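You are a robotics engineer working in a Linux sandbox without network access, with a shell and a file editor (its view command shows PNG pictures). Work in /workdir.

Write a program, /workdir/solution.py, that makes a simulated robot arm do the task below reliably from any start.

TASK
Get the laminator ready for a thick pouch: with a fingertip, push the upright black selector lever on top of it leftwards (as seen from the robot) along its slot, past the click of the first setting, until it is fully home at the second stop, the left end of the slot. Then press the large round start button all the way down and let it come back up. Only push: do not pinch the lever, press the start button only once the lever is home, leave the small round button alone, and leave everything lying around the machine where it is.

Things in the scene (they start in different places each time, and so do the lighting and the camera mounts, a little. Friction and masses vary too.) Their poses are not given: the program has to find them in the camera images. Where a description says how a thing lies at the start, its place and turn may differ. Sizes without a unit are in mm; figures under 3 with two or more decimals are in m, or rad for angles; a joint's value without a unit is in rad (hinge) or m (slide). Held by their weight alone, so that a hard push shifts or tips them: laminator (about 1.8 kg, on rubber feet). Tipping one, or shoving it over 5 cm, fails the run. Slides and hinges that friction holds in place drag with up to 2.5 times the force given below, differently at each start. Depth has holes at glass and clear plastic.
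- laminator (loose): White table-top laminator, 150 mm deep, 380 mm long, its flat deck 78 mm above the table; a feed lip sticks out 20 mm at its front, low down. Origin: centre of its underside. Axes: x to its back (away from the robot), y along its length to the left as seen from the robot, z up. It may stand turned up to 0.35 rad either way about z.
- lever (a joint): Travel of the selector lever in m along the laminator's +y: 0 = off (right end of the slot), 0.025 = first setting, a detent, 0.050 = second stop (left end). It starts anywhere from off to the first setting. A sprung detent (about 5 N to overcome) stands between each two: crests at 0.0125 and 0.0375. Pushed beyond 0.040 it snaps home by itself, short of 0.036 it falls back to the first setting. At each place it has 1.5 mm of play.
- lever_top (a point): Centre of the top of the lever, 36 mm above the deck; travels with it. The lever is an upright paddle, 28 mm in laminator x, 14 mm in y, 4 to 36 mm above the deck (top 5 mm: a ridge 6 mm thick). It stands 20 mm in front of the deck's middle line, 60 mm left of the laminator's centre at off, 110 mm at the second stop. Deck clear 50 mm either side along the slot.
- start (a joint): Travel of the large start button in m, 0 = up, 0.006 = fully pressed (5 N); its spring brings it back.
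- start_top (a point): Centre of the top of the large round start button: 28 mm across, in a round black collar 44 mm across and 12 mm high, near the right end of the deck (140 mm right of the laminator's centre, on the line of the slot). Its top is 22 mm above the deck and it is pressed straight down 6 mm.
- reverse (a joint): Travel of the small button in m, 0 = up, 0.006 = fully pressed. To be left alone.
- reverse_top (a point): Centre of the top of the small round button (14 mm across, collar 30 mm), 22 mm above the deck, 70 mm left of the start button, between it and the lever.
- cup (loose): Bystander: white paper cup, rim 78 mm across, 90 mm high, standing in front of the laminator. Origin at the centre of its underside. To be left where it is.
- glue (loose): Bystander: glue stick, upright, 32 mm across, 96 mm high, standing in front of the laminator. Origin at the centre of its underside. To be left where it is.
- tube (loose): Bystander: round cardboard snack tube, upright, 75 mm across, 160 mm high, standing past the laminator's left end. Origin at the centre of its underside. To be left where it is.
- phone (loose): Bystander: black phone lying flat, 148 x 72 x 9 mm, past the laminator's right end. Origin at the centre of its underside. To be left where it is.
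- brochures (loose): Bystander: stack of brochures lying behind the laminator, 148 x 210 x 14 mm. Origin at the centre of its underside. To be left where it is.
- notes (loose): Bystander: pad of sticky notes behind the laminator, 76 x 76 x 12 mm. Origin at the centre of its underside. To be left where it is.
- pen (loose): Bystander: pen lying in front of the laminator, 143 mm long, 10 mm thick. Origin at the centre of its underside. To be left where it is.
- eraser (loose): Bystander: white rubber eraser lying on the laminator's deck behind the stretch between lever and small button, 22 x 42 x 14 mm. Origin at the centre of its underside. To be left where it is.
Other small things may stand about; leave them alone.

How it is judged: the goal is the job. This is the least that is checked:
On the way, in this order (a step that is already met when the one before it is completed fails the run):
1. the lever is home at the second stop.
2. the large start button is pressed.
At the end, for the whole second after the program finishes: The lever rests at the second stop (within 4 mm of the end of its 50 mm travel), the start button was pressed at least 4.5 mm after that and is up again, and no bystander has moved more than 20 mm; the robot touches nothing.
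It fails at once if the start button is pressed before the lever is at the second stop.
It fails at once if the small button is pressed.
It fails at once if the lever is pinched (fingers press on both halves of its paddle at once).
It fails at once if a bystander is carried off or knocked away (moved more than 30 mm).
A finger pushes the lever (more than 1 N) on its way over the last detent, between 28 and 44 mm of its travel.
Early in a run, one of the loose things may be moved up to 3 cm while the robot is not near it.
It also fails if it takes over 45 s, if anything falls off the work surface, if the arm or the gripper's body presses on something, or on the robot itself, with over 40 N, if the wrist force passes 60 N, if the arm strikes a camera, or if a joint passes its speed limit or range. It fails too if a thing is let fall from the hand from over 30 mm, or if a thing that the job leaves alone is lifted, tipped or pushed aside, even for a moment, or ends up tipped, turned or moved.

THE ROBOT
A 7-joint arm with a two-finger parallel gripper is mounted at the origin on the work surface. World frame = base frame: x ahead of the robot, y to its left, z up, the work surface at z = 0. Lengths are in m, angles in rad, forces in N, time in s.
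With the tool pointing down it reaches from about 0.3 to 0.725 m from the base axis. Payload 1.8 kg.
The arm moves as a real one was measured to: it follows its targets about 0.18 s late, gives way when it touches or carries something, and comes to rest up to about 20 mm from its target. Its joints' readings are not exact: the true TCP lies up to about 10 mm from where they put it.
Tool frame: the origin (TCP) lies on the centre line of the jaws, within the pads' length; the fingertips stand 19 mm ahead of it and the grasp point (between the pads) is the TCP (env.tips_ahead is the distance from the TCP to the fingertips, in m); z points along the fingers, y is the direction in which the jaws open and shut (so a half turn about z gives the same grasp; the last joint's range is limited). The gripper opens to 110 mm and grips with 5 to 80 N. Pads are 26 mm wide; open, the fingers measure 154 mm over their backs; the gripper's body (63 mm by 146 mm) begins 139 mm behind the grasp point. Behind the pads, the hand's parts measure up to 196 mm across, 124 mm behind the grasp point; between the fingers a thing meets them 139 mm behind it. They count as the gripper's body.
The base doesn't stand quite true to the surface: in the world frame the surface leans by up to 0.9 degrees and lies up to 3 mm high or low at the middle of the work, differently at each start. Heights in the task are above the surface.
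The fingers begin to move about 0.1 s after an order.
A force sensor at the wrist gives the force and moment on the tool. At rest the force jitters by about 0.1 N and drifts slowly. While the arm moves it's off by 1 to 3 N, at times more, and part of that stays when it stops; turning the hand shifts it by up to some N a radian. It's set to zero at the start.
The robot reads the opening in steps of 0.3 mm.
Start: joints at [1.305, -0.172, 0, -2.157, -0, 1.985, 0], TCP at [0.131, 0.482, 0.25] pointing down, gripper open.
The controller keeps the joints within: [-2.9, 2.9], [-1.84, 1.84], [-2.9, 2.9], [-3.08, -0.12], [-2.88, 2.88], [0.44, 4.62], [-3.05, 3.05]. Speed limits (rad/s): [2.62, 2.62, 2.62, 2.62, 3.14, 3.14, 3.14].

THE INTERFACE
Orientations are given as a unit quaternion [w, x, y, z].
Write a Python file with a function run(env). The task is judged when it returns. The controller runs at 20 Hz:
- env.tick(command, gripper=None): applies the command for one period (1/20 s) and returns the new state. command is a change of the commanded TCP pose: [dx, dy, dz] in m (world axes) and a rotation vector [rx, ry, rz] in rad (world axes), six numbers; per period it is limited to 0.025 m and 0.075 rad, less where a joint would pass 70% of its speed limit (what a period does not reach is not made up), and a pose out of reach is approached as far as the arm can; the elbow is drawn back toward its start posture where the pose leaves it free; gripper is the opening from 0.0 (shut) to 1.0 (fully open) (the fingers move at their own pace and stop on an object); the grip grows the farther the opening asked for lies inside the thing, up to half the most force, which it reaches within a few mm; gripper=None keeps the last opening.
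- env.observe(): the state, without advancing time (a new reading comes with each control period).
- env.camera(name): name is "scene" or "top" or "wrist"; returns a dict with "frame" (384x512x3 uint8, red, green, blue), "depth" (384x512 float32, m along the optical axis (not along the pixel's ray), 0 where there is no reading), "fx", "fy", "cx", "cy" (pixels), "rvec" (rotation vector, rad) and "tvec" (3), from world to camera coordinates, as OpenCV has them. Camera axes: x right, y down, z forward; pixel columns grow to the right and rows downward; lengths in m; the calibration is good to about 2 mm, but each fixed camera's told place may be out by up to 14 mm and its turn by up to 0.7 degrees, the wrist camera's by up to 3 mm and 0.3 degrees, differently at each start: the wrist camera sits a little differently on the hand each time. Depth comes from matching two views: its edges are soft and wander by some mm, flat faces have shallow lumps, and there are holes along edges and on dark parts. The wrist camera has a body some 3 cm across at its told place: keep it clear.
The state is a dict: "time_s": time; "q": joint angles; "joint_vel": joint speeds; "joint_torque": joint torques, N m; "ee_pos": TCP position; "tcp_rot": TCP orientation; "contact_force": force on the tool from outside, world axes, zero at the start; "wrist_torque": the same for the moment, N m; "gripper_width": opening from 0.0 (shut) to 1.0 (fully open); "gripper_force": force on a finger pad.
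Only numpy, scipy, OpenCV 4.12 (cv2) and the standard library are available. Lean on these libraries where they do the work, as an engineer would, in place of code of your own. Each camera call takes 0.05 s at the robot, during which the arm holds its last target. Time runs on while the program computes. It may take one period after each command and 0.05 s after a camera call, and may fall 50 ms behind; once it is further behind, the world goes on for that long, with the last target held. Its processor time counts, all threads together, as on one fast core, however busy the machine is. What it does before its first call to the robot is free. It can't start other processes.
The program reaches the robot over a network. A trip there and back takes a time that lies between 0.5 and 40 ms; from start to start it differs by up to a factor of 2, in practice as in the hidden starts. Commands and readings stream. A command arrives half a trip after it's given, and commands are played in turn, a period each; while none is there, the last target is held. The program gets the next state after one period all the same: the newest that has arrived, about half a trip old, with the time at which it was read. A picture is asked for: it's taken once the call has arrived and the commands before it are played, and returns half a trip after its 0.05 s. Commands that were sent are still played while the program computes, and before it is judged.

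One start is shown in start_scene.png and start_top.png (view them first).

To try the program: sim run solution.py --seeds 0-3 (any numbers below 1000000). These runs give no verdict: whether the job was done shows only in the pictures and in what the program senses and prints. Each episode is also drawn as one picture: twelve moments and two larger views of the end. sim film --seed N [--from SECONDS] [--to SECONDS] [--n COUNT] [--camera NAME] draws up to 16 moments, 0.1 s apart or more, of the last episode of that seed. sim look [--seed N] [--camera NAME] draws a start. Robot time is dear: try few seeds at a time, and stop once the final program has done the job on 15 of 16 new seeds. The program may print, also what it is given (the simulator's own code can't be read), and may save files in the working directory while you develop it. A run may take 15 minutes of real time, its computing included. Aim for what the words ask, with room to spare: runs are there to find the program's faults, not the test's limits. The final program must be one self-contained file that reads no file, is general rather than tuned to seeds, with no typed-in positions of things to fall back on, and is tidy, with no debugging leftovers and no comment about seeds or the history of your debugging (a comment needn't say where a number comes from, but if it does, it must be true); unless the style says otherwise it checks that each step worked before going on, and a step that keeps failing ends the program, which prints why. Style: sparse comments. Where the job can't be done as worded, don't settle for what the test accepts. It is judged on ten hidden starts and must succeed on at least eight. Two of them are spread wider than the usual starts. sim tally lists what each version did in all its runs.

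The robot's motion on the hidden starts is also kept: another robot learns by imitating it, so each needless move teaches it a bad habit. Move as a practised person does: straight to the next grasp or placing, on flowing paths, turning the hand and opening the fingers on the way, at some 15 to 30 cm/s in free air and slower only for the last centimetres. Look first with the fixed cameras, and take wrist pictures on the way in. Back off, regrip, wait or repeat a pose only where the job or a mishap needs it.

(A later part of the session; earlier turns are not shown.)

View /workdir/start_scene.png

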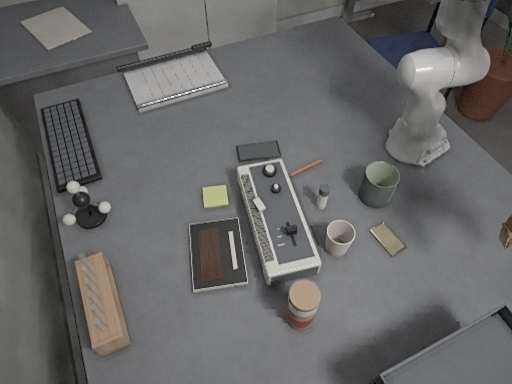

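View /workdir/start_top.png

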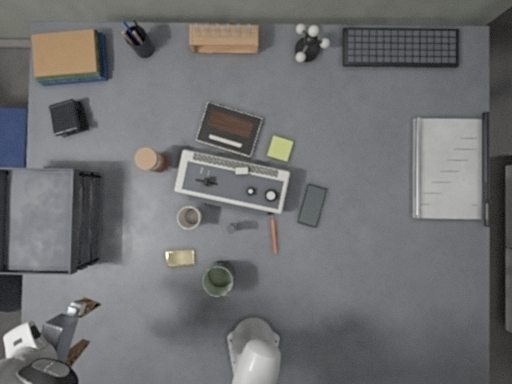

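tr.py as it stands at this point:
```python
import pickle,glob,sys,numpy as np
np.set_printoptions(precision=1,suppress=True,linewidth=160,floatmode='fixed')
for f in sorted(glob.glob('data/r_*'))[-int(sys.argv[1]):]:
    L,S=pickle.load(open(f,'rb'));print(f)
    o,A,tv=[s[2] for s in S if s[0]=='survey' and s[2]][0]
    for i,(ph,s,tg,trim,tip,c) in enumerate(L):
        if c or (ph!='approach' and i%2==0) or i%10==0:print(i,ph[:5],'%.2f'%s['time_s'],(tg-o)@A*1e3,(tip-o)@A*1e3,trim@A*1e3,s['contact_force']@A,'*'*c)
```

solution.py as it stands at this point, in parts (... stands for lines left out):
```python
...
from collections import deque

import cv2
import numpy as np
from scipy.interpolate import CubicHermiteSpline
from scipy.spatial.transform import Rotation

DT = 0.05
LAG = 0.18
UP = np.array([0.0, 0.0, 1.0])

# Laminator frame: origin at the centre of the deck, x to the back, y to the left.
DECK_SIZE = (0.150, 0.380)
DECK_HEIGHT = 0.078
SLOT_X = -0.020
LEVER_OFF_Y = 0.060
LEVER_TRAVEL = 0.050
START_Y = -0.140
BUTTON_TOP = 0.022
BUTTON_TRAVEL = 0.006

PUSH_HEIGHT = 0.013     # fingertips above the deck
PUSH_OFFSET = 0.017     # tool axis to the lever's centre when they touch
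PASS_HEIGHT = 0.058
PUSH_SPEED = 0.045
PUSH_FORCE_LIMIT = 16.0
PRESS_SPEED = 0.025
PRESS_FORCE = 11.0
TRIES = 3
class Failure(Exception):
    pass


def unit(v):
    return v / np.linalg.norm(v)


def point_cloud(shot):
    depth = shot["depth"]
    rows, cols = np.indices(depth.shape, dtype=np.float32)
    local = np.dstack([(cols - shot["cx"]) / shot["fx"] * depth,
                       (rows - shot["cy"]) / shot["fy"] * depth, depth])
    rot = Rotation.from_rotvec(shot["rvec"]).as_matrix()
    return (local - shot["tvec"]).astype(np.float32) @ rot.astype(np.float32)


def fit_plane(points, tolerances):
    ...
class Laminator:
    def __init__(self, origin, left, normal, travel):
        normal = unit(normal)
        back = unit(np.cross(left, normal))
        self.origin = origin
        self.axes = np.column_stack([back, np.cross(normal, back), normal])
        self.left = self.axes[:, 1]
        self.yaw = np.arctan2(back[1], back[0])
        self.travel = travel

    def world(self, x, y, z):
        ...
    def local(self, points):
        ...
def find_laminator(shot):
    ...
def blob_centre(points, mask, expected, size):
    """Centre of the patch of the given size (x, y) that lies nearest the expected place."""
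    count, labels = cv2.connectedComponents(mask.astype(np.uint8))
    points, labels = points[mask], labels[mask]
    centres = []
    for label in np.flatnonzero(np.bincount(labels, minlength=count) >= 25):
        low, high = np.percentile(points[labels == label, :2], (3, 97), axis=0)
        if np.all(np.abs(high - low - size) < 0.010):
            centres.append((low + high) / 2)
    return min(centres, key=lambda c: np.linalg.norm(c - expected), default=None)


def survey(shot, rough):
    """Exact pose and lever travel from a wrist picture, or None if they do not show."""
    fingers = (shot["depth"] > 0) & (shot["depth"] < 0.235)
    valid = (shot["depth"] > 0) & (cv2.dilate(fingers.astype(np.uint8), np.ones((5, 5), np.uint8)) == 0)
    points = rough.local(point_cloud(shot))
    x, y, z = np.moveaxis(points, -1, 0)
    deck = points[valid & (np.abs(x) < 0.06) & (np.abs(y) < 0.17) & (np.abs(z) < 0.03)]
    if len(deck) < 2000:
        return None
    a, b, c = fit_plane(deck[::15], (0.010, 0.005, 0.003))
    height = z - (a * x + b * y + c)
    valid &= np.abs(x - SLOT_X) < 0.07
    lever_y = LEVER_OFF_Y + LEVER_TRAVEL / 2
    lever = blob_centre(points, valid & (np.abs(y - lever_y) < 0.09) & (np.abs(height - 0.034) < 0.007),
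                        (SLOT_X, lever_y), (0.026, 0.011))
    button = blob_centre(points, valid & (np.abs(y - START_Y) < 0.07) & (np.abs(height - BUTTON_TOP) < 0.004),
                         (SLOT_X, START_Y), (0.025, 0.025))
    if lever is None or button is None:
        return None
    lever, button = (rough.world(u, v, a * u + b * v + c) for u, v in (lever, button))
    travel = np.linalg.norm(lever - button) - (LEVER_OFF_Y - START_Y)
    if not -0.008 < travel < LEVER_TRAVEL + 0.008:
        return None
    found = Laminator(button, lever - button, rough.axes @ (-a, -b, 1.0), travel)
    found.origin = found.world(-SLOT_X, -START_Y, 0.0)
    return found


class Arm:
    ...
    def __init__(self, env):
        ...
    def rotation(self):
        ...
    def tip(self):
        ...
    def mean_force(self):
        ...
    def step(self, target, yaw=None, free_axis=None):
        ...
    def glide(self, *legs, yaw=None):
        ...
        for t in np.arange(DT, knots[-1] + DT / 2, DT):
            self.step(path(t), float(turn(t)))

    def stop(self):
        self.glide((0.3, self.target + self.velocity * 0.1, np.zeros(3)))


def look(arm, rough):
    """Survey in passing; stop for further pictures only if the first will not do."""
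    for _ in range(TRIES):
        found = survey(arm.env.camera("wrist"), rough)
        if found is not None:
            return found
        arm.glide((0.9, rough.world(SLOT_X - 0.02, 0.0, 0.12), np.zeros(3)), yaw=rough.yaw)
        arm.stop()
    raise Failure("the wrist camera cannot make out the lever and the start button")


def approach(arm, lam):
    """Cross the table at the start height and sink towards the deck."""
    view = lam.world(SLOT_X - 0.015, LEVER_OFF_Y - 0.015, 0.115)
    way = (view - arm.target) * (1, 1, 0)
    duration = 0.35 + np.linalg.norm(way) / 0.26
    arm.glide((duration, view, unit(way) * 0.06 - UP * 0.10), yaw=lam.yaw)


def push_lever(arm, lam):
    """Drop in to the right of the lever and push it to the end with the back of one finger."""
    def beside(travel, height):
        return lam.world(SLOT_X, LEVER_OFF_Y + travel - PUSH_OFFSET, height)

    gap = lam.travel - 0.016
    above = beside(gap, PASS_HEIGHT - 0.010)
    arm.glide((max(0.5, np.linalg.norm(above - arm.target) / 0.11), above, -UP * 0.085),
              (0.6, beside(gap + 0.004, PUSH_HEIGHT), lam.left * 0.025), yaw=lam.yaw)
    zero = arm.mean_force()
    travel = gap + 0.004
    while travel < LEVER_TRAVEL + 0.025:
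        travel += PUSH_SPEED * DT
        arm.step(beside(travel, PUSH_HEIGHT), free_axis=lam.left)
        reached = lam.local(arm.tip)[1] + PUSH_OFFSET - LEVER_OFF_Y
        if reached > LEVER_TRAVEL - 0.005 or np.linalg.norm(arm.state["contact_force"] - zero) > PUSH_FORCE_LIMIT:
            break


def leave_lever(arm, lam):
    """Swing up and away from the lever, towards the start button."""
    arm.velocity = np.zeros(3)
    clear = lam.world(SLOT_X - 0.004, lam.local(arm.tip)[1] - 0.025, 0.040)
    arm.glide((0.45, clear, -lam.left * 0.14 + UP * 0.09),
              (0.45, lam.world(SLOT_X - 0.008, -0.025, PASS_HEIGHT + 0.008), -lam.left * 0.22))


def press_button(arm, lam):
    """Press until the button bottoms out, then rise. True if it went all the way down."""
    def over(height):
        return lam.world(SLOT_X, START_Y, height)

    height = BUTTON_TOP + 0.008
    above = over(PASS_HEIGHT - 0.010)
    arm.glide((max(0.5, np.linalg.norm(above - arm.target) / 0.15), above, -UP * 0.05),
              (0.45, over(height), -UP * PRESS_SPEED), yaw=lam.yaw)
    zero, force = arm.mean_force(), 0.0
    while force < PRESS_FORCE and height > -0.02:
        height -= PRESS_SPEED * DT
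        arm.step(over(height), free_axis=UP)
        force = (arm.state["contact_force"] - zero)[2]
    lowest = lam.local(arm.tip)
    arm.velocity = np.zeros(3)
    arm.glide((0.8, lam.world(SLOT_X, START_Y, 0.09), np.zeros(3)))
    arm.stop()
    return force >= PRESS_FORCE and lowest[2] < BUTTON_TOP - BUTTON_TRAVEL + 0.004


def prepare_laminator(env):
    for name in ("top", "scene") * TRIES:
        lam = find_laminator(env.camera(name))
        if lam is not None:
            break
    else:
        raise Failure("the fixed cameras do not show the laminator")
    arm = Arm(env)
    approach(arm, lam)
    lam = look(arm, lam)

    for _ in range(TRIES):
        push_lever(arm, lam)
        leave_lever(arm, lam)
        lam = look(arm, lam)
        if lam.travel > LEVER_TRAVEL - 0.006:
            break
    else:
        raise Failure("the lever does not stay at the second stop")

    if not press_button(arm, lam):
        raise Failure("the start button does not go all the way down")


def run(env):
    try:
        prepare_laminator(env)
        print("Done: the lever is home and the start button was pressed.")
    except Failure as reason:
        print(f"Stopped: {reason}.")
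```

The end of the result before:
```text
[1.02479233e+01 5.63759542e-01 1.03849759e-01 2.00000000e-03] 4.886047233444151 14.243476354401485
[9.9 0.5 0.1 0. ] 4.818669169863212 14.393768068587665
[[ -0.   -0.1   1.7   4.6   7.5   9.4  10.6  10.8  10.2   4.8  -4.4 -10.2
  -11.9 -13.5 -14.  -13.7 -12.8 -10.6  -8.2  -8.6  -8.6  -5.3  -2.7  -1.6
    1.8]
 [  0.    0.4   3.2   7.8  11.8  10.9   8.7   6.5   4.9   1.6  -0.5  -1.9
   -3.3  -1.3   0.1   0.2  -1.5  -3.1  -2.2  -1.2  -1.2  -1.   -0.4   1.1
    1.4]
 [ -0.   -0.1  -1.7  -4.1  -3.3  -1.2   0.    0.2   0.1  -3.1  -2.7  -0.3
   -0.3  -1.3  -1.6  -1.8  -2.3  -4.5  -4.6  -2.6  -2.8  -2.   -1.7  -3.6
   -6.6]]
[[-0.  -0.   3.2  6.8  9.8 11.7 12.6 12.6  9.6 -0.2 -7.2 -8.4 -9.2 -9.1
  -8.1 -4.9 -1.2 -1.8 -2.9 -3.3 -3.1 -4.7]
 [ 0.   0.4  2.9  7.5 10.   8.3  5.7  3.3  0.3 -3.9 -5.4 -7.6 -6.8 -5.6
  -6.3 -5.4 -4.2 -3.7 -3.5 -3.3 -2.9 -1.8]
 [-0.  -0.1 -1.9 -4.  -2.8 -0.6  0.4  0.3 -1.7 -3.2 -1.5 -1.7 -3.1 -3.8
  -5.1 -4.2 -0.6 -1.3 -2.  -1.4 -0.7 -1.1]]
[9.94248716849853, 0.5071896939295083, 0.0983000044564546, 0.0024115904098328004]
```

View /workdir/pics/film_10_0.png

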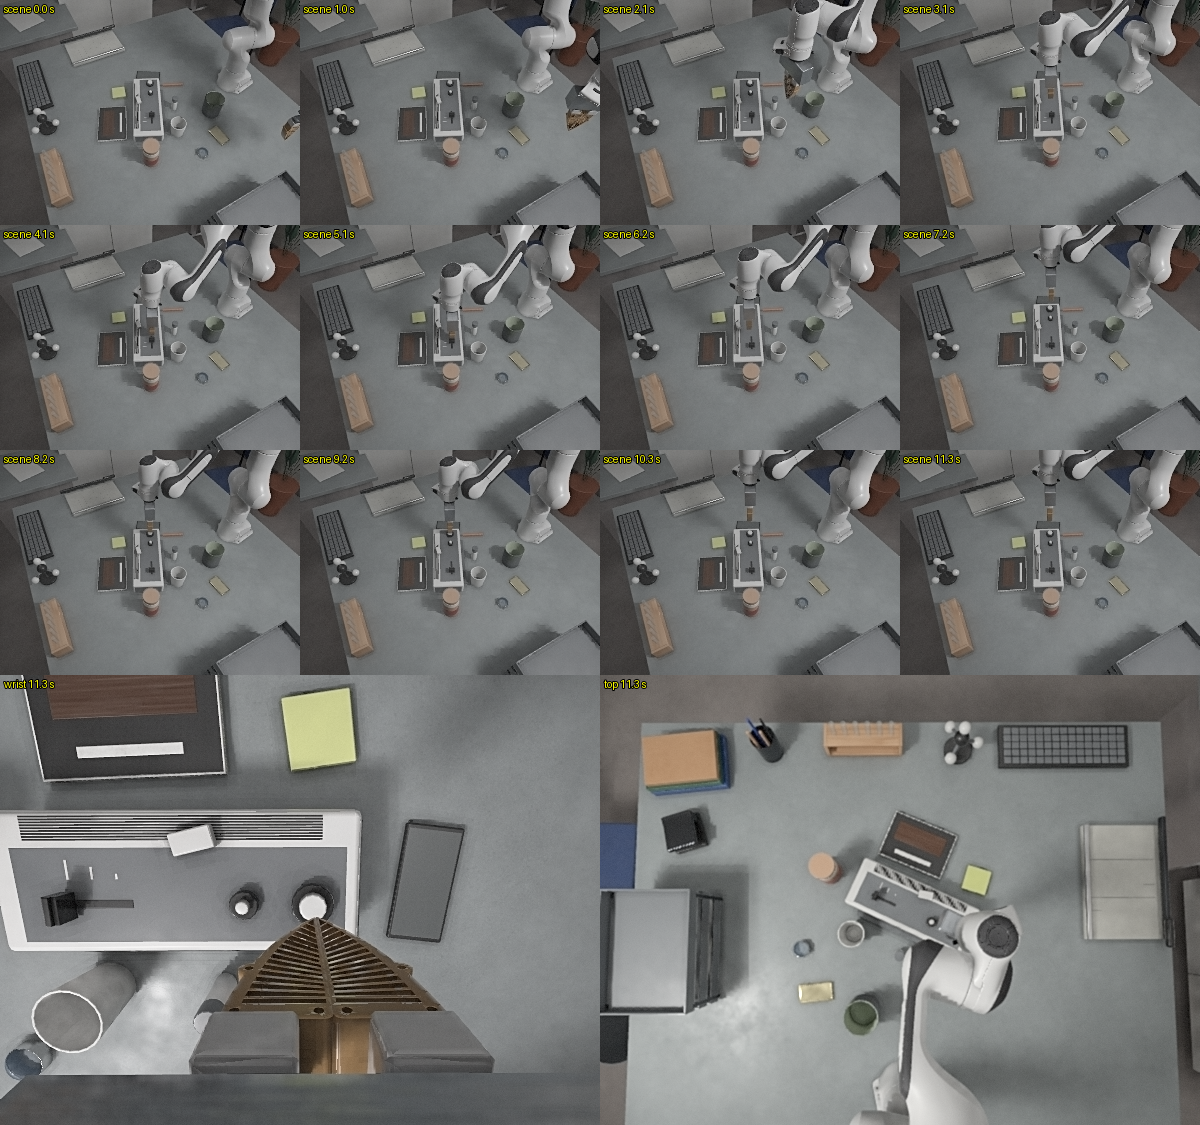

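```bash
cd /workdir; python3 - <<'E'
s=open('solution.py').read()
def rep(a,b):
    global s
    assert a in s,a
    s=s.replace(a,b)
def between(a,b,new):
    global s
    i=s.index(a);j=s.index(b,i);s=s[:i]+new+s[j:]
rep("LAG = 0.18\n","LAG = 0.19\n")
between("PUSH_HEIGHT =","TRIES =",'''CRUISE_SPEED = 0.28
PASS_HEIGHT = 0.058     # fingertips above the deck
PUSH_HEIGHT = 0.013
PUSH_OFFSET = 0.0125    # tool axis to the lever's centre when they touch
PUSH_SPEED = 0.05
PUSH_FORCE_LIMIT = 18.0
PRESS_SPEED = 0.035
PRESS_FORCE = 10.0
''')
rep("count, labels = cv2.connectedComponents(mask.astype(np.uint8))","count, labels = cv2.connectedComponents(grown(mask, 3).astype(np.uint8))")
rep("def point_cloud",'''def grown(mask, size):
    return cv2.dilate(mask.astype(np.uint8), np.ones((size, size), np.uint8)) > 0


def point_cloud''')
rep("(cv2.dilate(fingers.astype(np.uint8), np.ones((5, 5), np.uint8)) == 0)","~grown(fingers, 5)")
between("    def step(","    def stop",'''    def step(self, target, yaw=None, contact_axis=None):
        """One period. No trim is learnt along contact_axis, where a touch holds the arm back."""
        yaw = self.yaw if yaw is None else yaw
        times, *commands = np.transpose(self.history)
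        due = np.array([np.interp(self.state["time_s"] - LAG, times, axis) for axis in commands])
        change = 0.22 * (due - self.tip - self.trim)
        if contact_axis is not None:
            change -= contact_axis * (change @ contact_axis)
        trim = np.clip(self.trim + change, -0.025, 0.025)
        move = target - self.target
        self.state = self.env.tick(np.r_[move + trim - self.trim, 0.0, 0.0, yaw - self.yaw], 0.0)
        self.target, self.velocity, self.trim, self.yaw = target, move / DT, trim, yaw
        self.history.append(np.r_[self.state["time_s"], target + trim])
        self.forces.append(self.state["contact_force"])

    def glide(self, *legs, yaw=None, contact_axis=None):
        """Flow through legs of (duration, end point, end velocity)."""
        durations, points, velocities = zip(*legs)
        knots = np.r_[0, np.cumsum(np.maximum(1, np.round(np.divide(durations, DT))))] * DT
        path = CubicHermiteSpline(knots, [self.target, *points], [self.velocity, *velocities])
        turn = CubicHermiteSpline(knots[[0, -1]], [self.yaw, self.yaw if yaw is None else yaw], [0, 0])
        for t in np.arange(DT, knots[-1] + DT / 2, DT):
            self.step(path(t), float(turn(t)), contact_axis)
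        self.velocity = velocities[-1]

''')
between("    def stop","def look",'''    def hold(self, duration):
        self.glide((duration, self.target, STILL))


''')
rep("UP = np.array([0.0, 0.0, 1.0])\n","UP = np.array([0.0, 0.0, 1.0])\nSTILL = np.zeros(3)\n")
between("def look","def run",'''def look(arm, rough):
    """Survey in passing; stop for further pictures only if the first will not do."""
    found = survey(arm.env.camera("wrist"), rough)
    for x, y, z in ((-0.05, 0.0, 0.12), (-0.07, -0.04, 0.14), (-0.05, 0.04, 0.14)):
        if found is not None:
            break
        arm.glide((1.0, rough.world(x, y, z), STILL), yaw=rough.yaw)
        arm.hold(0.2)
        found = survey(arm.env.camera("wrist"), rough)
    if found is None:
        raise Failure("the wrist camera cannot make out the lever and a raised start button")
    return found


def approach(arm, lam):
    """Cross the table at the start height, turning the hand, and sink towards the deck."""
    view = lam.world(SLOT_X - 0.015, LEVER_OFF_Y - 0.015, 0.115)
    way = (view - arm.target) * (1, 1, 0)
    heading = unit(way)
    speed = min(CRUISE_SPEED, np.linalg.norm(way))
    under_way = arm.target + heading * speed * 0.3
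    slowing = arm.target + way - heading * speed * 0.5
    arm.glide((0.6, under_way, heading * speed),
              (np.linalg.norm(slowing - under_way) / speed, slowing, heading * speed),
              (0.8, view, heading * 0.06 - UP * 0.10), yaw=lam.yaw)


def push_lever(arm, lam):
    """Drop in to the right of the lever and push it to the end with the back of one finger."""
    def beside(travel, height):
        return lam.world(SLOT_X, LEVER_OFF_Y + travel - PUSH_OFFSET, height)

    travel = lam.travel - 0.015
    above = beside(travel - 0.005, PASS_HEIGHT - 0.010)
    arm.glide((max(0.5, np.linalg.norm(above - arm.target) / 0.11), above, -UP * 0.085),
              (0.6, beside(travel, PUSH_HEIGHT), lam.left * 0.03), yaw=lam.yaw)
    zero = arm.mean_force()
    while travel < LEVER_TRAVEL + 0.04:
        travel += PUSH_SPEED * DT
        arm.step(beside(travel, PUSH_HEIGHT), contact_axis=lam.left)
        reached = lam.local(arm.tip)[1] + PUSH_OFFSET - LEVER_OFF_Y
        force = np.linalg.norm(arm.state["contact_force"] - zero)
        # Once over the last crest, the lagging hand runs on to the stop.
        if reached > LEVER_TRAVEL - 0.008 or force > PUSH_FORCE_LIMIT:
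            break
    arm.velocity = STILL


def leave_lever(arm, lam):
    """Swing up and away from the lever, towards the start button."""
    clear = lam.world(SLOT_X - 0.004, lam.local(arm.tip)[1] - 0.022, 0.042)
    arm.glide((0.45, clear, -lam.left * 0.16 + UP * 0.09), contact_axis=lam.left)
    arm.glide((0.45, lam.world(SLOT_X - 0.008, -0.025, PASS_HEIGHT + 0.008), -lam.left * 0.21))


def press_button(arm, lam):
    """Press until the button bottoms out, then lift off. True if it went all the way down."""
    def over(height):
        return lam.world(SLOT_X, START_Y, height)

    height = BUTTON_TOP + 0.004
    above = over(PASS_HEIGHT - 0.010)
    arm.glide((max(0.5, np.linalg.norm(above - arm.target) / 0.13), above, -UP * 0.05),
              (0.5, over(height), -UP * PRESS_SPEED), yaw=lam.yaw)
    zero, force = arm.mean_force(), 0.0
    while force < PRESS_FORCE and height > -0.03:
        height -= PRESS_SPEED * DT
        arm.step(over(height), contact_axis=UP)
        force = (arm.state["contact_force"] - zero)[2]
    x, y, z = lam.local(arm.tip)
    on_button = np.hypot(x - SLOT_X, y - START_Y) < 0.012
    arm.velocity = STILL
    arm.glide((0.45, over(0.045), UP * 0.16), contact_axis=UP)
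    arm.glide((0.6, lam.world(SLOT_X - 0.015, START_Y + 0.02, 0.10), STILL))
    arm.hold(0.15)
    return force >= PRESS_FORCE and on_button and z < BUTTON_TOP - BUTTON_TRAVEL + 0.002


def prepare_laminator(env):
    for name in ("top", "scene") * TRIES:
        lam = find_laminator(env.camera(name))
        if lam is not None:
            break
    else:
        raise Failure("the fixed cameras do not show the laminator")
    arm = Arm(env)
    approach(arm, lam)
    lam = look(arm, lam)

    for _ in range(TRIES):
        push_lever(arm, lam)
        leave_lever(arm, lam)
        lam = look(arm, lam)
        if lam.lever_home:
            break
    else:
        raise Failure("the lever does not stay at the second stop")

    for _ in range(TRIES):
        pressed = press_button(arm, lam)
        lam = look(arm, lam)
        if not lam.lever_home:
            raise Failure("the lever has left the second stop")
        if pressed:
            return
    raise Failure("the start button does not go all the way down")


''')
rep("        self.travel = travel\n","        self.travel = travel\n        self.lever_home = travel > LEVER_TRAVEL - 0.007\n")
open('solution.py','w').write(s)
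E
sed -i "s/free_axis/contact_axis/; s/k.get('contact_axis') is not None/k.get('contact_axis') is not None/" hook.py
cat > pl.py <<'E'
import pickle,glob,sys,numpy as np,cv2
np.set_printoptions(precision=1,suppress=True,linewidth=200,floatmode='fixed')
T=[]
for f in sorted(glob.glob('data/r_*'))[-int(sys.argv[1]):]:
    L,S=pickle.load(open(f,'rb'))
    sv=[s[2] for s in S if s[0]=='survey' and s[2]];o,A,tv=sv[0];o2,A2,_=sv[1]
    tip=np.array([(l[4]-o)@A for l in L])*1e3;F=np.array([l[1]['contact_force']@A for l in L]);ph=np.array([l[0] for l in L]);c=np.array([l[5] for l in L])
    tg=np.array([(l[2]-o)@A for l in L])*1e3
    p=np.flatnonzero(c&(ph=='push_lever'));b=np.flatnonzero(c&(ph=='press_button'));pp=np.arange(p[0],p[-1]+6)
    Fp=F[pp]-F[p[0]-5:p[0]].mean(0);bb=np.arange(b[0],b[-1]+6);k=bb[np.argmin(tip[bb,2])]
    dn=np.flatnonzero((ph=='push_lever')&(tip[:,2]<36))[0]
    sm=np.argmin(abs(tip[p[-1]:,1]+70))+p[-1]
    print('o',o[:2]*1e3,'tv %.0f gap %.0f'%(tv*1e3,60+tv*1e3-12.5-tip[dn,1]),'x',np.array([tip[pp,0].min(),tip[pp,0].max()])+20,'z',np.array([tip[pp,2].min(),tip[pp,2].max()]),'ymax %.1f Fdet %.1f Fmax %.1f'%(tip[pp,1].max(),-Fp[:-6,1].min(),np.linalg.norm(Fp,axis=1).max()),'shift',(o2-o)@A*1e3,'small %.0f'%tip[sm,2],'btn',(L[k][4]-o2)@A2*1e3+[20,140,0],'F %.1f'%(F[bb,2].max()-F[b[0]-5:b[0],2].mean()),'n',len(sv),sum(s[0]=='survey' for s in S))
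    im=np.full((260,660,3),255,'u1')
    px=lambda y,z:np.int32(np.c_[330-np.asarray(y)*1.8,250-np.asarray(z)*1.6])
    for y,w,h in((60+tv*1e3,7,36),(110,7,36),(-70,7,22),(-140,14,22)):cv2.rectangle(im,*map(tuple,px([y-w,y+w],[0,h]).tolist()),(150,150,150))
    cv2.polylines(im,[px(tg[:,1],tg[:,2])],False,(255,180,0))
    for q in px(tip[:,1],tip[:,2]).tolist():cv2.circle(im,q,2,(0,0,200),-1)
    T.append(im)
T+=[T[0]*0]*(-len(T)%2);cv2.imwrite('a.png',np.vstack([np.hstack(T[i:i+2]) for i in range(0,len(T),2)]))
E
cat solution.py hook.py > dev.py; sim run dev.py --seeds 0-3; python3 pl.py 4
```

View /workdir/a.png

```text
seed 0: ran (14.83 s)
  peaks (forces smoothed over 0.04 s; joint_speed as a share of its limit): {'wrist_N': 11.37, 'joint_speed': 0.22}
  printed:
    find_laminator (array([548.6, -30.6,  85. ], dtype=float32), -0.451, 0.0)
    survey (array([543.1, -38.6,  88.1]), -0.433, np.float64(21.9))
    survey (array([558.2, -15. ,  88. ]), -0.463, np.float64(26.7))
    survey (array([560.6, -11.9,  88.3]), -0.468, np.float64(48.9))
    survey (array([558.2, -13.5,  87.2]), -0.466, np.float64(50.6))
    Done: the lever is home and the start button was pressed.
seed 1: ran (11.81 s)
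  peaks (forces smoothed over 0.04 s; joint_speed as a share of its limit): {'wrist_N': 11.99, 'joint_speed': 0.23}
  printed:
    find_laminator (array([ 642. , -155.6,   71.1], dtype=float32), -0.018, 0.0)
    survey (array([ 652.5, -177.5,   85.6]), -0.012, np.float64(24.4))
    survey (array([ 651.5, -172.9,   85.4]), -0.009, np.float64(48.5))
    survey (array([ 648.8, -175.7,   83.4]), -0.008, np.float64(48.7))
    Done: the lever is home and the start button was pressed.
seed 2: ran (12.32 s)
  peaks (forces smoothed over 0.04 s; joint_speed as a share of its limit): {'wrist_N': 10.97, 'joint_speed': 0.28}
  printed:
    find_laminator (array([ 680.4, -125.4,   87.2], dtype=float32), -0.675, 0.0)
    survey (array([ 668.8, -134.2,   85.7]), -0.681, np.float64(0.7))
    survey (array([ 670. , -133.9,   84.9]), -0.681, np.float64(48.0))
    survey (array([ 668. , -135.7,   82.6]), -0.685, np.float64(48.7))
    Done: the lever is home and the start button was pressed.
seed 3: ran (19.52 s)
  peaks (forces smoothed over 0.04 s; joint_speed as a share of its limit): {'wrist_N': 12.32, 'joint_speed': 0.19}
  printed:
    find_laminator (array([564.3, -38.8,  81.8], dtype=float32), 0.386, 0.0)
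    survey (array([567. , -35.3,  83.4]), 0.399, np.float64(2.1))
    survey (array([552.8,  -2.8,  83.1]), 0.382, np.float64(26.8))
    survey (array([548.4,  20.9,  83.2]), 0.357, np.float64(26.0))
    survey (array([547.4,  28.7,  83.4]), 0.344, np.float64(48.5))
    survey (array([546.3,  24.8,  82. ]), 0.343, np.float64(50.3))
    Done: the lever is home and the start button was pressed.
seed 0 drawn, picture: /workdir/pics/film_14_0.png
seed 1 drawn, picture: /workdir/pics/film_14_1.png
seed 2 drawn, picture: /workdir/pics/film_14_2.png
seed 3 drawn, picture: /workdir/pics/film_14_3.png
4 run
o [ 652.5 -177.5] tv 24 gap 21 x [0.8 7.3] z [ 8.7 16.1] ymax 98.3 Fdet 8.1 Fmax 10.8 shift [-1.1  4.6 -0.1] small 70 btn [ 0.6  0.7 11.2] F 11.5 n 3 3
o [ 668.8 -134.2] tv 1 gap 19 x [-6.3  3.1] z [11.5 17.4] ymax 96.4 Fdet 9.7 Fmax 11.0 shift [ 0.8  0.9 -0.8] small 68 btn [-0.8 -0.2 10.8] F 10.6 n 3 3
o [543.1 -38.6] tv 22 gap 20 x [-20.1  11.2] z [11.0 74.4] ymax 127.4 Fdet 9.7 Fmax 10.5 shift [ 3.8 27.7 -0.2] small 63 btn [ 0.8  3.0 12.0] F 11.2 n 4 4
o [567.0 -35.3] tv 2 gap 22 x [-16.5  15.5] z [ 8.4 78.5] ymax 160.6 Fdet 8.6 Fmax 11.7 shift [-0.6 35.4  0.1] small 33 btn [ 2.3 31.5 11.7] F 11.8 n 5 5
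```

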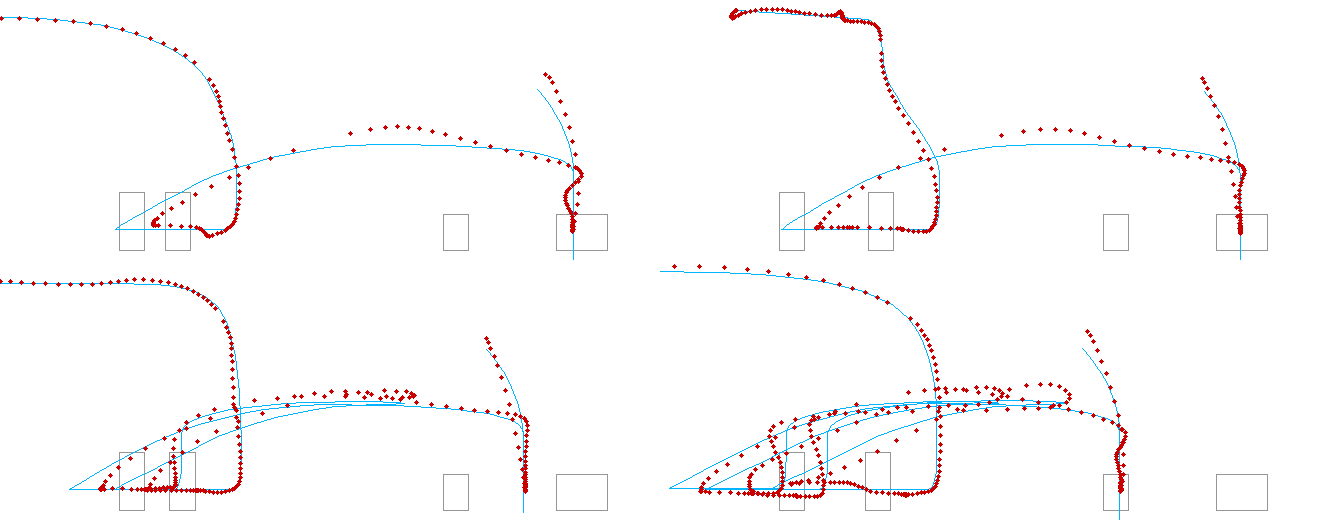

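```bash
cd /workdir; cat > tr.py <<'E'
import pickle,glob,sys,numpy as np
np.set_printoptions(precision=1,suppress=True,linewidth=160,floatmode='fixed')
fs=sorted(glob.glob('data/r_*'))
for f in [fs[-int(a)] for a in sys.argv[1:]]:
    L,S=pickle.load(open(f,'rb'));print(f)
    z=None
    for i,(ph,s,tg,trim,tip,c) in enumerate(L):
        if c and ph[:5] in('push_','leave'):
            o,A,tv=[q[2] for q in S if q[0]=='survey' and q[2] and q[3]<=i][-1]
            if not L[i-1][5]: z=np.mean([l[1]['contact_force'] for l in L[i-5:i]],0);print('--',tv)
            print(i,ph[:2],(tg-o)@A*1e3,(tip-o)@A*1e3,(s['contact_force']-z)@A,'%.1f'%s['gripper_force'])
E
python3 tr.py 1 3
```

```text
data/r_1799214611213406412.pk
-- 0.002091472389770588
82 pu [-20.0  37.1  13.0] [-20.2  30.4  14.5] [0.0 0.0 0.1] 0.0
83 pu [-20.0  39.6  13.0] [-20.3  31.4  13.1] [-0.8 -0.3 -0.4] 0.0
84 pu [-20.0  42.1  13.0] [-20.4  32.8  12.2] [-0.7 -0.0  0.4] 0.0
85 pu [-20.0  44.6  13.0] [-20.2  34.3  11.6] [-1.0  0.3  0.8] 0.0
86 pu [-20.0  47.1  13.0] [-19.8  36.2  11.1] [-0.6  0.4  0.4] 0.0
87 pu [-20.0  49.6  13.0] [-19.2  38.3  10.7] [-0.2  0.7  0.5] 0.0
88 pu [-20.0  52.1  13.0] [-18.6  40.5  10.3] [-0.1  0.5  0.6] 0.0
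89 pu [-20.0  54.6  13.0] [-17.9  42.9   9.9] [-0.0  0.8  0.4] 0.0
90 pu [-20.0  57.1  13.0] [-17.3  45.3   9.4] [0.0 0.3 0.7] 0.2
91 pu [-20.0  59.6  13.0] [-17.0  46.8   9.1] [-2.6 -4.7  2.8] 3.7
92 pu [-20.0  62.1  13.0] [-17.1  46.4   9.3] [-1.3 -2.9  0.4] 1.5
93 pu [-20.0  64.6  13.0] [-17.3  46.6   9.5] [-0.7 -3.0 -0.1] 1.6
94 pu [-20.0  67.1  13.0] [-17.1  46.9   9.6] [-1.4 -5.1 -0.3] 2.8
95 pu [-20.0  69.6  13.0] [-17.2  47.0   9.6] [-1.3 -5.7 -0.4] 2.8
96 pu [-20.0  72.1  13.0] [-17.2  47.2   9.6] [-1.1 -6.7 -1.0] 3.2
97 pu [-20.0  74.6  13.0] [-17.1  47.4   9.7] [-0.7 -7.9 -1.5] 3.6
98 pu [-20.0  77.1  13.0] [-17.1  47.8   9.8] [-0.6 -8.3 -1.3] 3.6
99 pu [-20.0  79.6  13.0] [-17.0  49.0   9.9] [-0.1 -8.0 -1.3] 3.6
100 pu [-20.0  82.1  13.0] [-16.9  50.9  10.1] [-0.4 -7.7 -1.7] 3.6
101 pu [-20.0  84.6  13.0] [-16.8  53.3  10.3] [-0.0 -8.3 -1.6] 3.5
102 pu [-20.0  87.1  13.0] [-16.7  56.3  10.5] [ 0.5 -7.4 -2.3] 3.4
103 pu [-20.0  89.6  13.0] [-16.7  59.6  10.8] [ 0.6 -7.2 -1.7] 3.4
104 pu [-20.0  92.1  13.0] [-16.7  63.0  11.0] [ 0.1 -6.8 -0.2] 3.3
105 pu [-20.0  94.6  13.0] [-16.5  66.1  11.7] [-0.0 -8.0  0.7] 3.9
106 pu [-20.0  97.1  13.0] [-16.3  68.5  12.8] [-0.1 -7.7 -0.7] 3.4
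107 pu [-20.0  99.6  13.0] [-16.4  70.9  13.8] [ 0.7 -8.0 -0.8] 3.5
108 pu [-20.0 102.1  13.0] [-16.5  73.2  14.7] [ 0.5 -7.7  0.3] 3.6
109 pu [-20.0 104.6  13.0] [-16.6  75.2  15.6] [ 0.7 -8.0  0.8] 3.6
110 pu [-20.0 107.1  13.0] [-16.7  77.3  16.4] [ 0.5 -7.4  1.1] 3.7
111 pu [-20.0 109.6  13.0] [-16.9  79.3  17.0] [ 1.0 -8.1  1.1] 3.7
112 pu [-20.0 112.1  13.0] [-17.0  81.4  17.3] [ 0.6 -8.4  0.3] 3.7
113 pu [-20.0 114.6  13.0] [-17.1  83.7  17.3] [ 0.3 -8.3  0.9] 3.8
114 pu [-20.0 117.1  13.0] [-17.2  86.1  17.2] [-0.2 -7.5  1.6] 4.1
115 pu [-20.0 119.6  13.0] [-17.3  88.7  17.2] [ 0.9 -7.6  1.8] 3.7
116 pu [-20.0 122.1  13.0] [-17.3  91.8  17.2] [ 0.4 -5.4  1.6] 2.8
-- 0.026847113807018985
168 pu [-20.0  61.8  13.0] [-27.1  56.9  18.5] [0.4 0.7 0.4] 0.0
169 pu [-20.0  64.3  13.0] [-26.6  56.7  15.3] [ 0.7  0.4 -0.9] 0.0
170 pu [-20.0  66.8  13.0] [-26.2  56.7  12.6] [ 0.1  0.6 -0.7] 0.0
171 pu [-20.0  69.3  13.0] [-26.0  57.2  10.5] [-0.3  0.3 -0.8] 0.0
172 pu [-20.0  71.8  13.0] [-25.7  58.2   9.1] [-0.4 -0.1 -0.7] 0.0
173 pu [-20.0  74.3  13.0] [-25.3  59.8   8.4] [ 0.2 -0.3 -0.6] 0.0
174 pu [-20.0  76.8  13.0] [-24.7  61.9   8.3] [ 1.0 -0.6 -0.4] 0.0
175 pu [-20.0  79.3  13.0] [-23.9  64.3   8.3] [ 1.0  0.1 -0.3] 0.0
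176 pu [-20.0  81.8  13.0] [-23.1  66.9   8.4] [ 0.7  0.8 -0.1] 0.0
177 pu [-20.0  84.3  13.0] [-22.3  69.7   8.4] [-0.1 -0.8 -0.4] 0.7
178 pu [-20.0  86.8  13.0] [-21.9  71.3   8.4] [-3.2 -4.8  1.5] 3.5
179 pu [-20.0  89.3  13.0] [-21.9  71.0   8.4] [-2.6 -3.5  0.9] 2.3
180 pu [-20.0  91.8  13.0] [-21.9  71.1   8.4] [-3.2 -4.2  0.9] 2.5
181 pu [-20.0  94.3  13.0] [-21.8  71.3   8.5] [-3.6 -5.2  0.8] 2.9
182 pu [-20.0  96.8  13.0] [-21.8  71.3   8.5] [-3.9 -5.6  0.4] 3.1
183 pu [-20.0  99.3  13.0] [-21.7  71.5   8.6] [-4.4 -6.5  0.3] 3.5
184 pu [-20.0 101.8  13.0] [-21.6  71.7   8.6] [-4.6 -7.4  0.4] 3.8
185 pu [-20.0 104.3  13.0] [-21.4  72.2   8.7] [-3.3 -7.6 -0.3] 3.5
186 pu [-20.0 106.8  13.0] [-21.0  73.6   8.8] [-1.8 -8.0 -1.3] 3.5
187 pu [-20.0 109.3  13.0] [-20.4  75.7   8.9] [-1.5 -7.4 -1.7] 3.4
188 pu [-20.0 111.8  13.0] [-19.7  78.4   8.9] [-1.5 -7.4 -1.9] 3.4
189 pu [-20.0 114.3  13.0] [-18.9  81.4   9.0] [-1.1 -7.0 -2.6] 3.3
190 pu [-20.0 116.8  13.0] [-18.0  84.6   9.1] [-1.1 -6.2 -2.4] 3.2
191 pu [-20.0 119.3  13.0] [-17.2  87.9   9.2] [-1.0 -6.4 -2.5] 3.2
192 pu [-20.0 121.8  13.0] [-16.3  90.9   9.5] [-0.9 -6.8 -0.6] 3.2
-- 0.025959674468663374
242 pu [-20.0  61.0  13.0] [-26.9  55.4  20.2] [ 0.7  0.3 -1.0] 0.0
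243 pu [-20.0  63.5  13.0] [-26.3  55.3  17.5] [ 0.8 -0.2 -0.8] 0.0
244 pu [-20.0  66.0  13.0] [-25.8  55.4  15.1] [ 0.5 -0.0 -0.7] 0.0
245 pu [-20.0  68.5  13.0] [-25.5  55.8  13.0] [ 0.7 -0.2 -0.9] 0.0
246 pu [-20.0  71.0  13.0] [-25.2  56.7  11.5] [ 0.5 -0.8 -0.9] 0.0
247 pu [-20.0  73.5  13.0] [-24.8  58.2  10.4] [ 0.5  0.0 -1.1] 0.0
248 pu [-20.0  76.0  13.0] [-24.3  60.4   9.9] [ 0.5 -0.7 -1.1] 0.0
249 pu [-20.0  78.5  13.0] [-23.8  62.9   9.8] [-0.0 -0.2 -0.4] 0.0
250 pu [-20.0  81.0  13.0] [-23.1  65.8   9.8] [ 0.3 -0.1 -0.8] 0.0
251 pu [-20.0  83.5  13.0] [-22.4  68.8   9.8] [ 1.3  0.3 -0.8] 0.0
252 pu [-20.0  86.0  13.0] [-21.9  71.5   9.9] [-0.9 -4.6 -0.0] 3.3
253 pu [-20.0  88.5  13.0] [-21.8  71.8   9.9] [-1.9 -5.7  0.1] 2.7
254 pu [-20.0  91.0  13.0] [-21.8  71.7   9.9] [-1.9 -5.3  0.1] 2.6
255 pu [-20.0  93.5  13.0] [-21.8  71.7   9.9] [-2.3 -5.6  0.1] 2.7
256 pu [-20.0  96.0  13.0] [-21.8  71.9   9.9] [-2.6 -7.0  0.2] 3.4
257 pu [-20.0  98.5  13.0] [-21.8  72.0   9.9] [-3.1 -7.5  0.5] 3.6
258 pu [-20.0 101.0  13.0] [-21.7  72.2   9.9] [-3.7 -8.4  0.8] 4.0
259 pu [-20.0 103.5  13.0] [-21.7  72.4   9.9] [-4.3 -9.0  1.1] 4.3
260 pu [-20.0 106.0  13.0] [-21.5  73.0   9.9] [-4.4 -8.9  1.2] 4.1
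261 pu [-20.0 108.5  13.0] [-21.2  74.5  10.0] [-3.2 -8.4  0.7] 3.7
262 pu [-20.0 111.0  13.0] [-20.8  76.8  10.0] [-3.4 -7.2  1.0] 3.3
263 pu [-20.0 113.5  13.0] [-20.1  80.2  10.1] [-1.5 -4.7  0.6] 2.5
264 pu [-20.0 116.0  13.0] [-19.2  84.7  10.3] [-2.1 -3.4 -1.1] 1.3
265 pu [-20.0 118.5  13.0] [-18.1  90.4  10.6] [-0.1 -1.7 -2.5] 0.1
data/r_1799214605743118128.pk
-- 0.0006991428816610912
94 pu [-20.0  35.7  13.0] [-24.0  30.6  17.4] [ 0.3 -0.0  0.1] 0.0
95 pu [-20.0  38.2  13.0] [-24.0  31.0  15.8] [-0.1 -0.6 -0.3] 0.0
96 pu [-20.0  40.7  13.0] [-24.1  31.7  14.5] [-0.0 -0.7 -0.7] 0.0
97 pu [-20.0  43.2  13.0] [-24.4  32.5  13.4] [-0.1 -0.3 -0.7] 0.0
98 pu [-20.0  45.7  13.0] [-25.0  33.7  12.4] [ 0.1 -0.3 -0.6] 0.0
99 pu [-20.0  48.2  13.0] [-25.8  35.2  11.8] [ 0.2 -1.0 -0.6] 0.0
100 pu [-20.0  50.7  13.0] [-26.3  37.2  11.5] [-0.0 -0.8 -0.5] 0.0
101 pu [-20.0  53.2  13.0] [-26.3  39.6  11.6] [-0.2 -0.5 -0.5] 0.0
102 pu [-20.0  55.7  13.0] [-25.8  42.3  11.8] [-0.2 -0.1  0.1] 0.0
103 pu [-20.0  58.2  13.0] [-24.9  45.2  12.2] [-0.2  0.1 -0.3] 0.0
104 pu [-20.0  60.7  13.0] [-23.7  47.9  12.6] [-3.4 -3.3  1.3] 2.3
105 pu [-20.0  63.2  13.0] [-23.2  48.0  12.5] [-3.7 -4.2  3.2] 2.6
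106 pu [-20.0  65.7  13.0] [-22.9  48.0  12.7] [-3.1 -4.9  2.0] 2.4
107 pu [-20.0  68.2  13.0] [-22.6  48.0  12.7] [-3.9 -5.7  2.4] 2.8
108 pu [-20.0  70.7  13.0] [-22.6  48.2  12.7] [-4.1 -6.0  2.7] 3.1
109 pu [-20.0  73.2  13.0] [-22.6  48.3  12.8] [-3.8 -6.7  2.6] 3.4
110 pu [-20.0  75.7  13.0] [-22.6  48.5  12.9] [-3.6 -7.5  2.7] 3.8
111 pu [-20.0  78.2  13.0] [-22.6  48.6  12.9] [-3.6 -8.1  3.4] 4.1
112 pu [-20.0  80.7  13.0] [-22.6  48.8  13.0] [-3.7 -9.1  3.5] 4.5
113 pu [-20.0  83.2  13.0] [-22.6  48.9  13.1] [-4.1 -9.5  3.6] 4.7
114 pu [-20.0  85.7  13.0] [-22.6  49.6  13.1] [-3.6 -9.7  3.4] 4.4
115 pu [-20.0  88.2  13.0] [-22.6  51.5  13.2] [-4.1 -8.9  3.0] 3.6
116 pu [-20.0  90.7  13.0] [-22.1  55.2  13.3] [-3.5 -5.6  1.7] 2.6
117 pu [-20.0  93.2  13.0] [-21.3  60.3  13.6] [-2.0 -3.2  1.4] 1.3
118 pu [-20.0  95.7  13.0] [-20.3  66.7  13.9] [-1.2 -1.4  1.0] 0.0
119 pu [-20.0  98.2  13.0] [-19.3  73.4  14.2] [-1.9 -3.5  2.3] 2.6
120 pu [-20.0 100.7  13.0] [-19.2  76.5  13.9] [-3.8 -6.3  6.2] 4.8
121 pu [-20.0 103.2  13.0] [-19.2  77.9  14.2] [-3.3 -6.3  3.1] 3.4
122 pu [-20.0 105.7  13.0] [-19.2  79.3  14.2] [-2.5 -6.6  2.3] 3.0
123 pu [-20.0 108.2  13.0] [-19.0  81.2  14.1] [-2.9 -5.3  2.8] 2.8
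124 pu [-20.0 110.7  13.0] [-18.5  84.2  14.2] [-2.5 -3.7  1.4] 1.8
125 pu [-20.0 113.2  13.0] [-18.0  88.2  14.1] [-0.8 -2.1  0.5] 0.7
126 pu [-20.0 115.7  13.0] [-17.4  93.2  14.1] [-0.4 -0.9  0.9] 1.1
```

```bash
cd /workdir; python3 - <<'E'
s=open('solution.py').read()
def rep(a,b):
    global s
    assert a in s,a
    s=s.replace(a,b)
def between(a,b,new):
    global s
    i=s.index(a);j=s.index(b,i);s=s[:i]+new+s[j:]
rep('''contact_axis=None):
        """One period. No trim is learnt along contact_axis, where a touch holds the arm back."""''','''touching=False):
        """One period. The trim is frozen while a touch may hold the arm back."""''')
between("        change = 0.22","        move =",'''        gain = 0.0 if touching else 0.22
        trim = np.clip(self.trim + gain * (due - self.tip - self.trim), -0.025, 0.025)
''')
rep("contact_axis=None","touching=False");rep("float(turn(t)), contact_axis)","float(turn(t)), touching)")
between("def push_lever","def leave_lever",'''def push_lever(arm, lam):
    """Drop in to the right of the lever and push it to the end with the back of one finger.

    The detents hold about as hard as the machine's feet do. So the stroke is brisk and bears
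    down on the lever, which lets inertia and the added load keep the machine in place.
    """
    def beside(travel, height):
        return lam.world(SLOT_X, LEVER_OFF_Y + travel - PUSH_OFFSET, height)

    travel = lam.travel - 0.016
    above = beside(travel - 0.009, PASS_HEIGHT - 0.006)
    arm.glide((max(0.5, np.linalg.norm(above - arm.target) / 0.11), above, -UP * 0.085),
              (0.6, beside(travel, PUSH_HEIGHT), lam.left * 0.06), yaw=lam.yaw)
    zero = arm.mean_force()
    while travel < LEVER_TRAVEL + 0.035:
        travel += DT * (PUSH_SPEED if travel < LEVER_TRAVEL + 0.010 else PUSH_SPEED / 4)
        dip = np.clip(travel - lam.travel, 0.0, PUSH_DIP)
        arm.step(beside(travel, PUSH_HEIGHT - dip), touching=True)
        reached = lam.local(arm.tip)[1] + PUSH_OFFSET - LEVER_OFF_Y
        force = (zero - arm.state["contact_force"]) @ lam.left
        # Once over the last crest, the lagging hand runs on to the stop.
        if reached > LEVER_TRAVEL - 0.010 or force > PUSH_FORCE_LIMIT:
            break
    arm.velocity = STILL


''')
rep("contact_axis=lam.left","touching=True");rep("contact_axis=UP","touching=True")
between("PUSH_HEIGHT =","PRESS_SPEED",'''PUSH_HEIGHT = 0.018
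PUSH_DIP = 0.015
PUSH_OFFSET = 0.013     # tool axis to the lever's centre when they touch
PUSH_SPEED = 0.12
PUSH_FORCE_LIMIT = 25.0
''')
open('solution.py','w').write(s)
E
sed -i "s/k.get('contact_axis') is not None/bool(k.get('touching',len(a)>2 and a[2]))/" hook.py
cat solution.py hook.py > dev.py; sim run dev.py --seeds 0,3; python3 pl.py 2; python3 tr.py 1 2
```

```text
seed 0: ran (10.37 s)
  peaks (forces smoothed over 0.04 s; joint_speed as a share of its limit): {'wrist_N': 14.69, 'joint_speed': 0.2}
  printed:
    find_laminator (array([548.6, -30.6,  85. ], dtype=float32), -0.451, 0.0)
    survey (array([543.1, -38.6,  88.1]), -0.433, np.float64(21.9))
    survey (array([544.3, -34.9,  87.9]), -0.436, np.float64(48.8))
    survey (array([541.9, -36.7,  86.8]), -0.434, np.float64(48.9))
    Done: the lever is home and the start button was pressed.
seed 3: ran (10.91 s)
  peaks (forces smoothed over 0.04 s; joint_speed as a share of its limit): {'wrist_N': 12.11, 'joint_speed': 0.19}
  printed:
    find_laminator (array([564.3, -38.8,  81.8], dtype=float32), 0.386, 0.0)
    survey (array([567. , -35.3,  83.4]), 0.399, np.float64(2.1))
    survey (array([565.6, -29.7,  83.5]), 0.394, np.float64(49.2))
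    survey (array([564.3, -32.5,  82.2]), 0.39, np.float64(49.6))
    Done: the lever is home and the start button was pressed.
seed 0 drawn, picture: /workdir/pics/film_16_0.png
seed 3 drawn, picture: /workdir/pics/film_16_3.png
2 run
o [567.0 -35.3] tv 2 gap 29 x [0.9 9.1] z [ 1.9 18.7] ymax 96.5 Fdet 5.4 Fmax 12.5 shift [0.8 5.7 0.1] small 69 btn [ 1.5  2.2 11.3] F 12.0 n 3 3
o [543.1 -38.6] tv 22 gap 26 x [-6.5 -1.4] z [11.0 21.1] ymax 98.5 Fdet 6.1 Fmax 21.3 shift [-0.5  3.8 -0.2] small 69 btn [ 0.8 -1.3 11.8] F 10.5 n 3 3
data/r_1799214747143167451.pk
-- 0.021940925458395544
79 pu [-20.0  58.9  18.0] [-21.4  46.7  21.1] [ 0.8 -0.9 -0.2] 0.0
80 pu [-20.0  64.9  18.0] [-21.7  48.3  19.7] [ 0.7 -0.7  0.1] 0.0
81 pu [-20.0  70.9  16.0] [-22.2  50.4  18.4] [ 1.3 -0.9  0.4] 0.0
82 pu [-20.0  76.9  10.0] [-23.2  53.4  17.4] [ 0.9 -0.7  0.3] 0.0
83 pu [-20.0  82.9   4.0] [-24.5  57.3  16.6] [-0.5 -0.9  0.0] 0.0
84 pu [-20.0  88.9   3.0] [-25.6  62.4  15.6] [-1.0 -0.1  0.6] 0.0
85 pu [-20.0  94.9   3.0] [-26.3  68.1  13.9] [-0.4 -1.3  1.1] 1.0
86 pu [-20.0 100.9   3.0] [-26.5  73.2  11.8] [-0.1 -4.1  7.8] 5.0
87 pu [-20.0 106.9   3.0] [-25.8  77.2  11.5] [-4.5 -6.1 11.4] 7.0
88 pu [-20.0 112.9   3.0] [-25.9  80.9  11.7] [-3.0 -5.0  7.0] 4.6
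89 pu [-20.0 114.4   3.0] [-26.0  85.5  11.7] [-0.8 -3.9  5.7] 3.1
90 pu [-20.0 115.9   3.0] [-25.9  91.3  11.6] [ 0.8 -1.7  1.4] 0.3
91 le [-20.1 115.1   3.9] [-25.6  96.4  11.0] [ -2.5 -13.0  16.7] 12.7
92 le [-20.5 112.8   6.4] [-24.8  97.7  11.4] [-2.2 -9.3  8.5] 6.6
93 le [-21.1 109.2  10.1] [-24.1  98.5  11.4] [-3.1 -8.1  9.0] 6.9
94 le [-21.7 104.4  14.8] [-24.2  98.4  11.4] [-2.9 -8.0  8.8] 6.6
95 le [-22.4  98.6  20.2] [-24.1  98.1  11.6] [-2.7 -5.3  5.3] 4.0
96 le [-23.0  92.0  25.9] [-24.0  97.8  11.5] [-2.8 -3.9  4.3] 3.2
97 le [-23.5  84.8  31.6] [-23.7  97.5  11.7] [-1.7 -1.9  1.5] 1.6
98 le [-23.9  77.2  37.1] [-23.0  96.9  12.2] [ 0.3  0.2 -1.0] 0.0
99 le [-24.0  69.3  42.0] [-21.7  95.8  13.6] [-1.1  0.2 -1.4] 0.0
data/r_1799214746628050122.pk
-- 0.002091472389770588
81 pu [-20.0  39.1  18.0] [-18.9  25.1  18.7] [-0.3 -0.1 -0.0] 0.0
82 pu [-20.0  45.1  18.0] [-19.1  26.9  17.2] [-0.1  0.0  0.1] 0.0
83 pu [-20.0  51.1  16.0] [-19.0  29.2  15.9] [-1.1 -0.7 -0.2] 0.0
84 pu [-20.0  57.1  10.0] [-18.6  32.2  14.8] [-0.5 -0.5  0.5] 0.0
85 pu [-20.0  63.1   4.0] [-17.8  36.2  13.5] [-1.0  0.1  1.2] 0.0
86 pu [-20.0  69.1   3.0] [-16.7  41.0  11.9] [-0.4  0.3  0.9] 0.0
87 pu [-20.0  75.1   3.0] [-15.4  46.6   9.4] [-1.4 -1.8  4.7] 3.7
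88 pu [-20.0  81.1   3.0] [-13.9  49.7   7.4] [-2.8 -5.4  8.3] 5.7
89 pu [-20.0  87.1   3.0] [-13.1  52.6   6.0] [-1.3 -4.3  5.4] 3.2
90 pu [-20.0  93.1   3.0] [-12.6  56.5   4.9] [-0.4 -3.5  4.2] 2.0
91 pu [-20.0  99.1   3.0] [-12.4  62.2   3.7] [ 0.3 -1.3  0.9] 0.2
92 pu [-20.0 105.1   3.0] [-12.2  69.4   2.2] [-1.7 -4.8  4.9] 5.2
93 pu [-20.0 111.1   3.0] [-11.8  74.6   2.2] [-2.4 -4.2  4.1] 3.7
94 pu [-20.0 112.6   3.0] [-12.0  80.0   2.4] [-1.0 -2.4  1.9] 1.9
95 pu [-20.0 114.1   3.0] [-12.1  86.5   2.3] [-1.1 -0.3  0.8] 0.3
96 pu [-20.0 115.6   3.0] [-11.7  92.5   1.9] [ -2.0 -11.7   4.0] 8.4
97 le [-20.1 114.8   3.9] [-11.1  94.6   2.1] [-0.6 -8.5  2.0] 5.3
98 le [-20.5 112.7   6.4] [-11.0  95.9   2.2] [-0.2 -7.9  1.5] 4.2
99 le [-21.1 109.3  10.1] [-10.9  96.5   2.2] [ 0.2 -7.5  1.9] 4.2
100 le [-21.7 104.8  14.8] [-11.0  96.3   2.4] [ 0.6 -6.3  0.1] 3.2
101 le [-22.4  99.3  20.2] [-11.0  96.0   2.7] [ 0.6 -3.9 -0.5] 1.7
102 le [-23.1  92.9  25.9] [-10.8  95.8   3.1] [ 0.0 -1.7 -0.9] 1.0
103 le [-23.6  86.0  31.6] [-10.5  95.6   4.1] [ 0.5  0.4 -0.5] 0.1
104 le [-23.9  78.4  37.1] [-10.4  95.2   5.9] [ 0.5  1.3 -0.2] 0.0
105 le [-24.0  70.5  42.0] [-11.1  94.0   8.6] [ 0.7  1.1 -0.2] 0.0
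```

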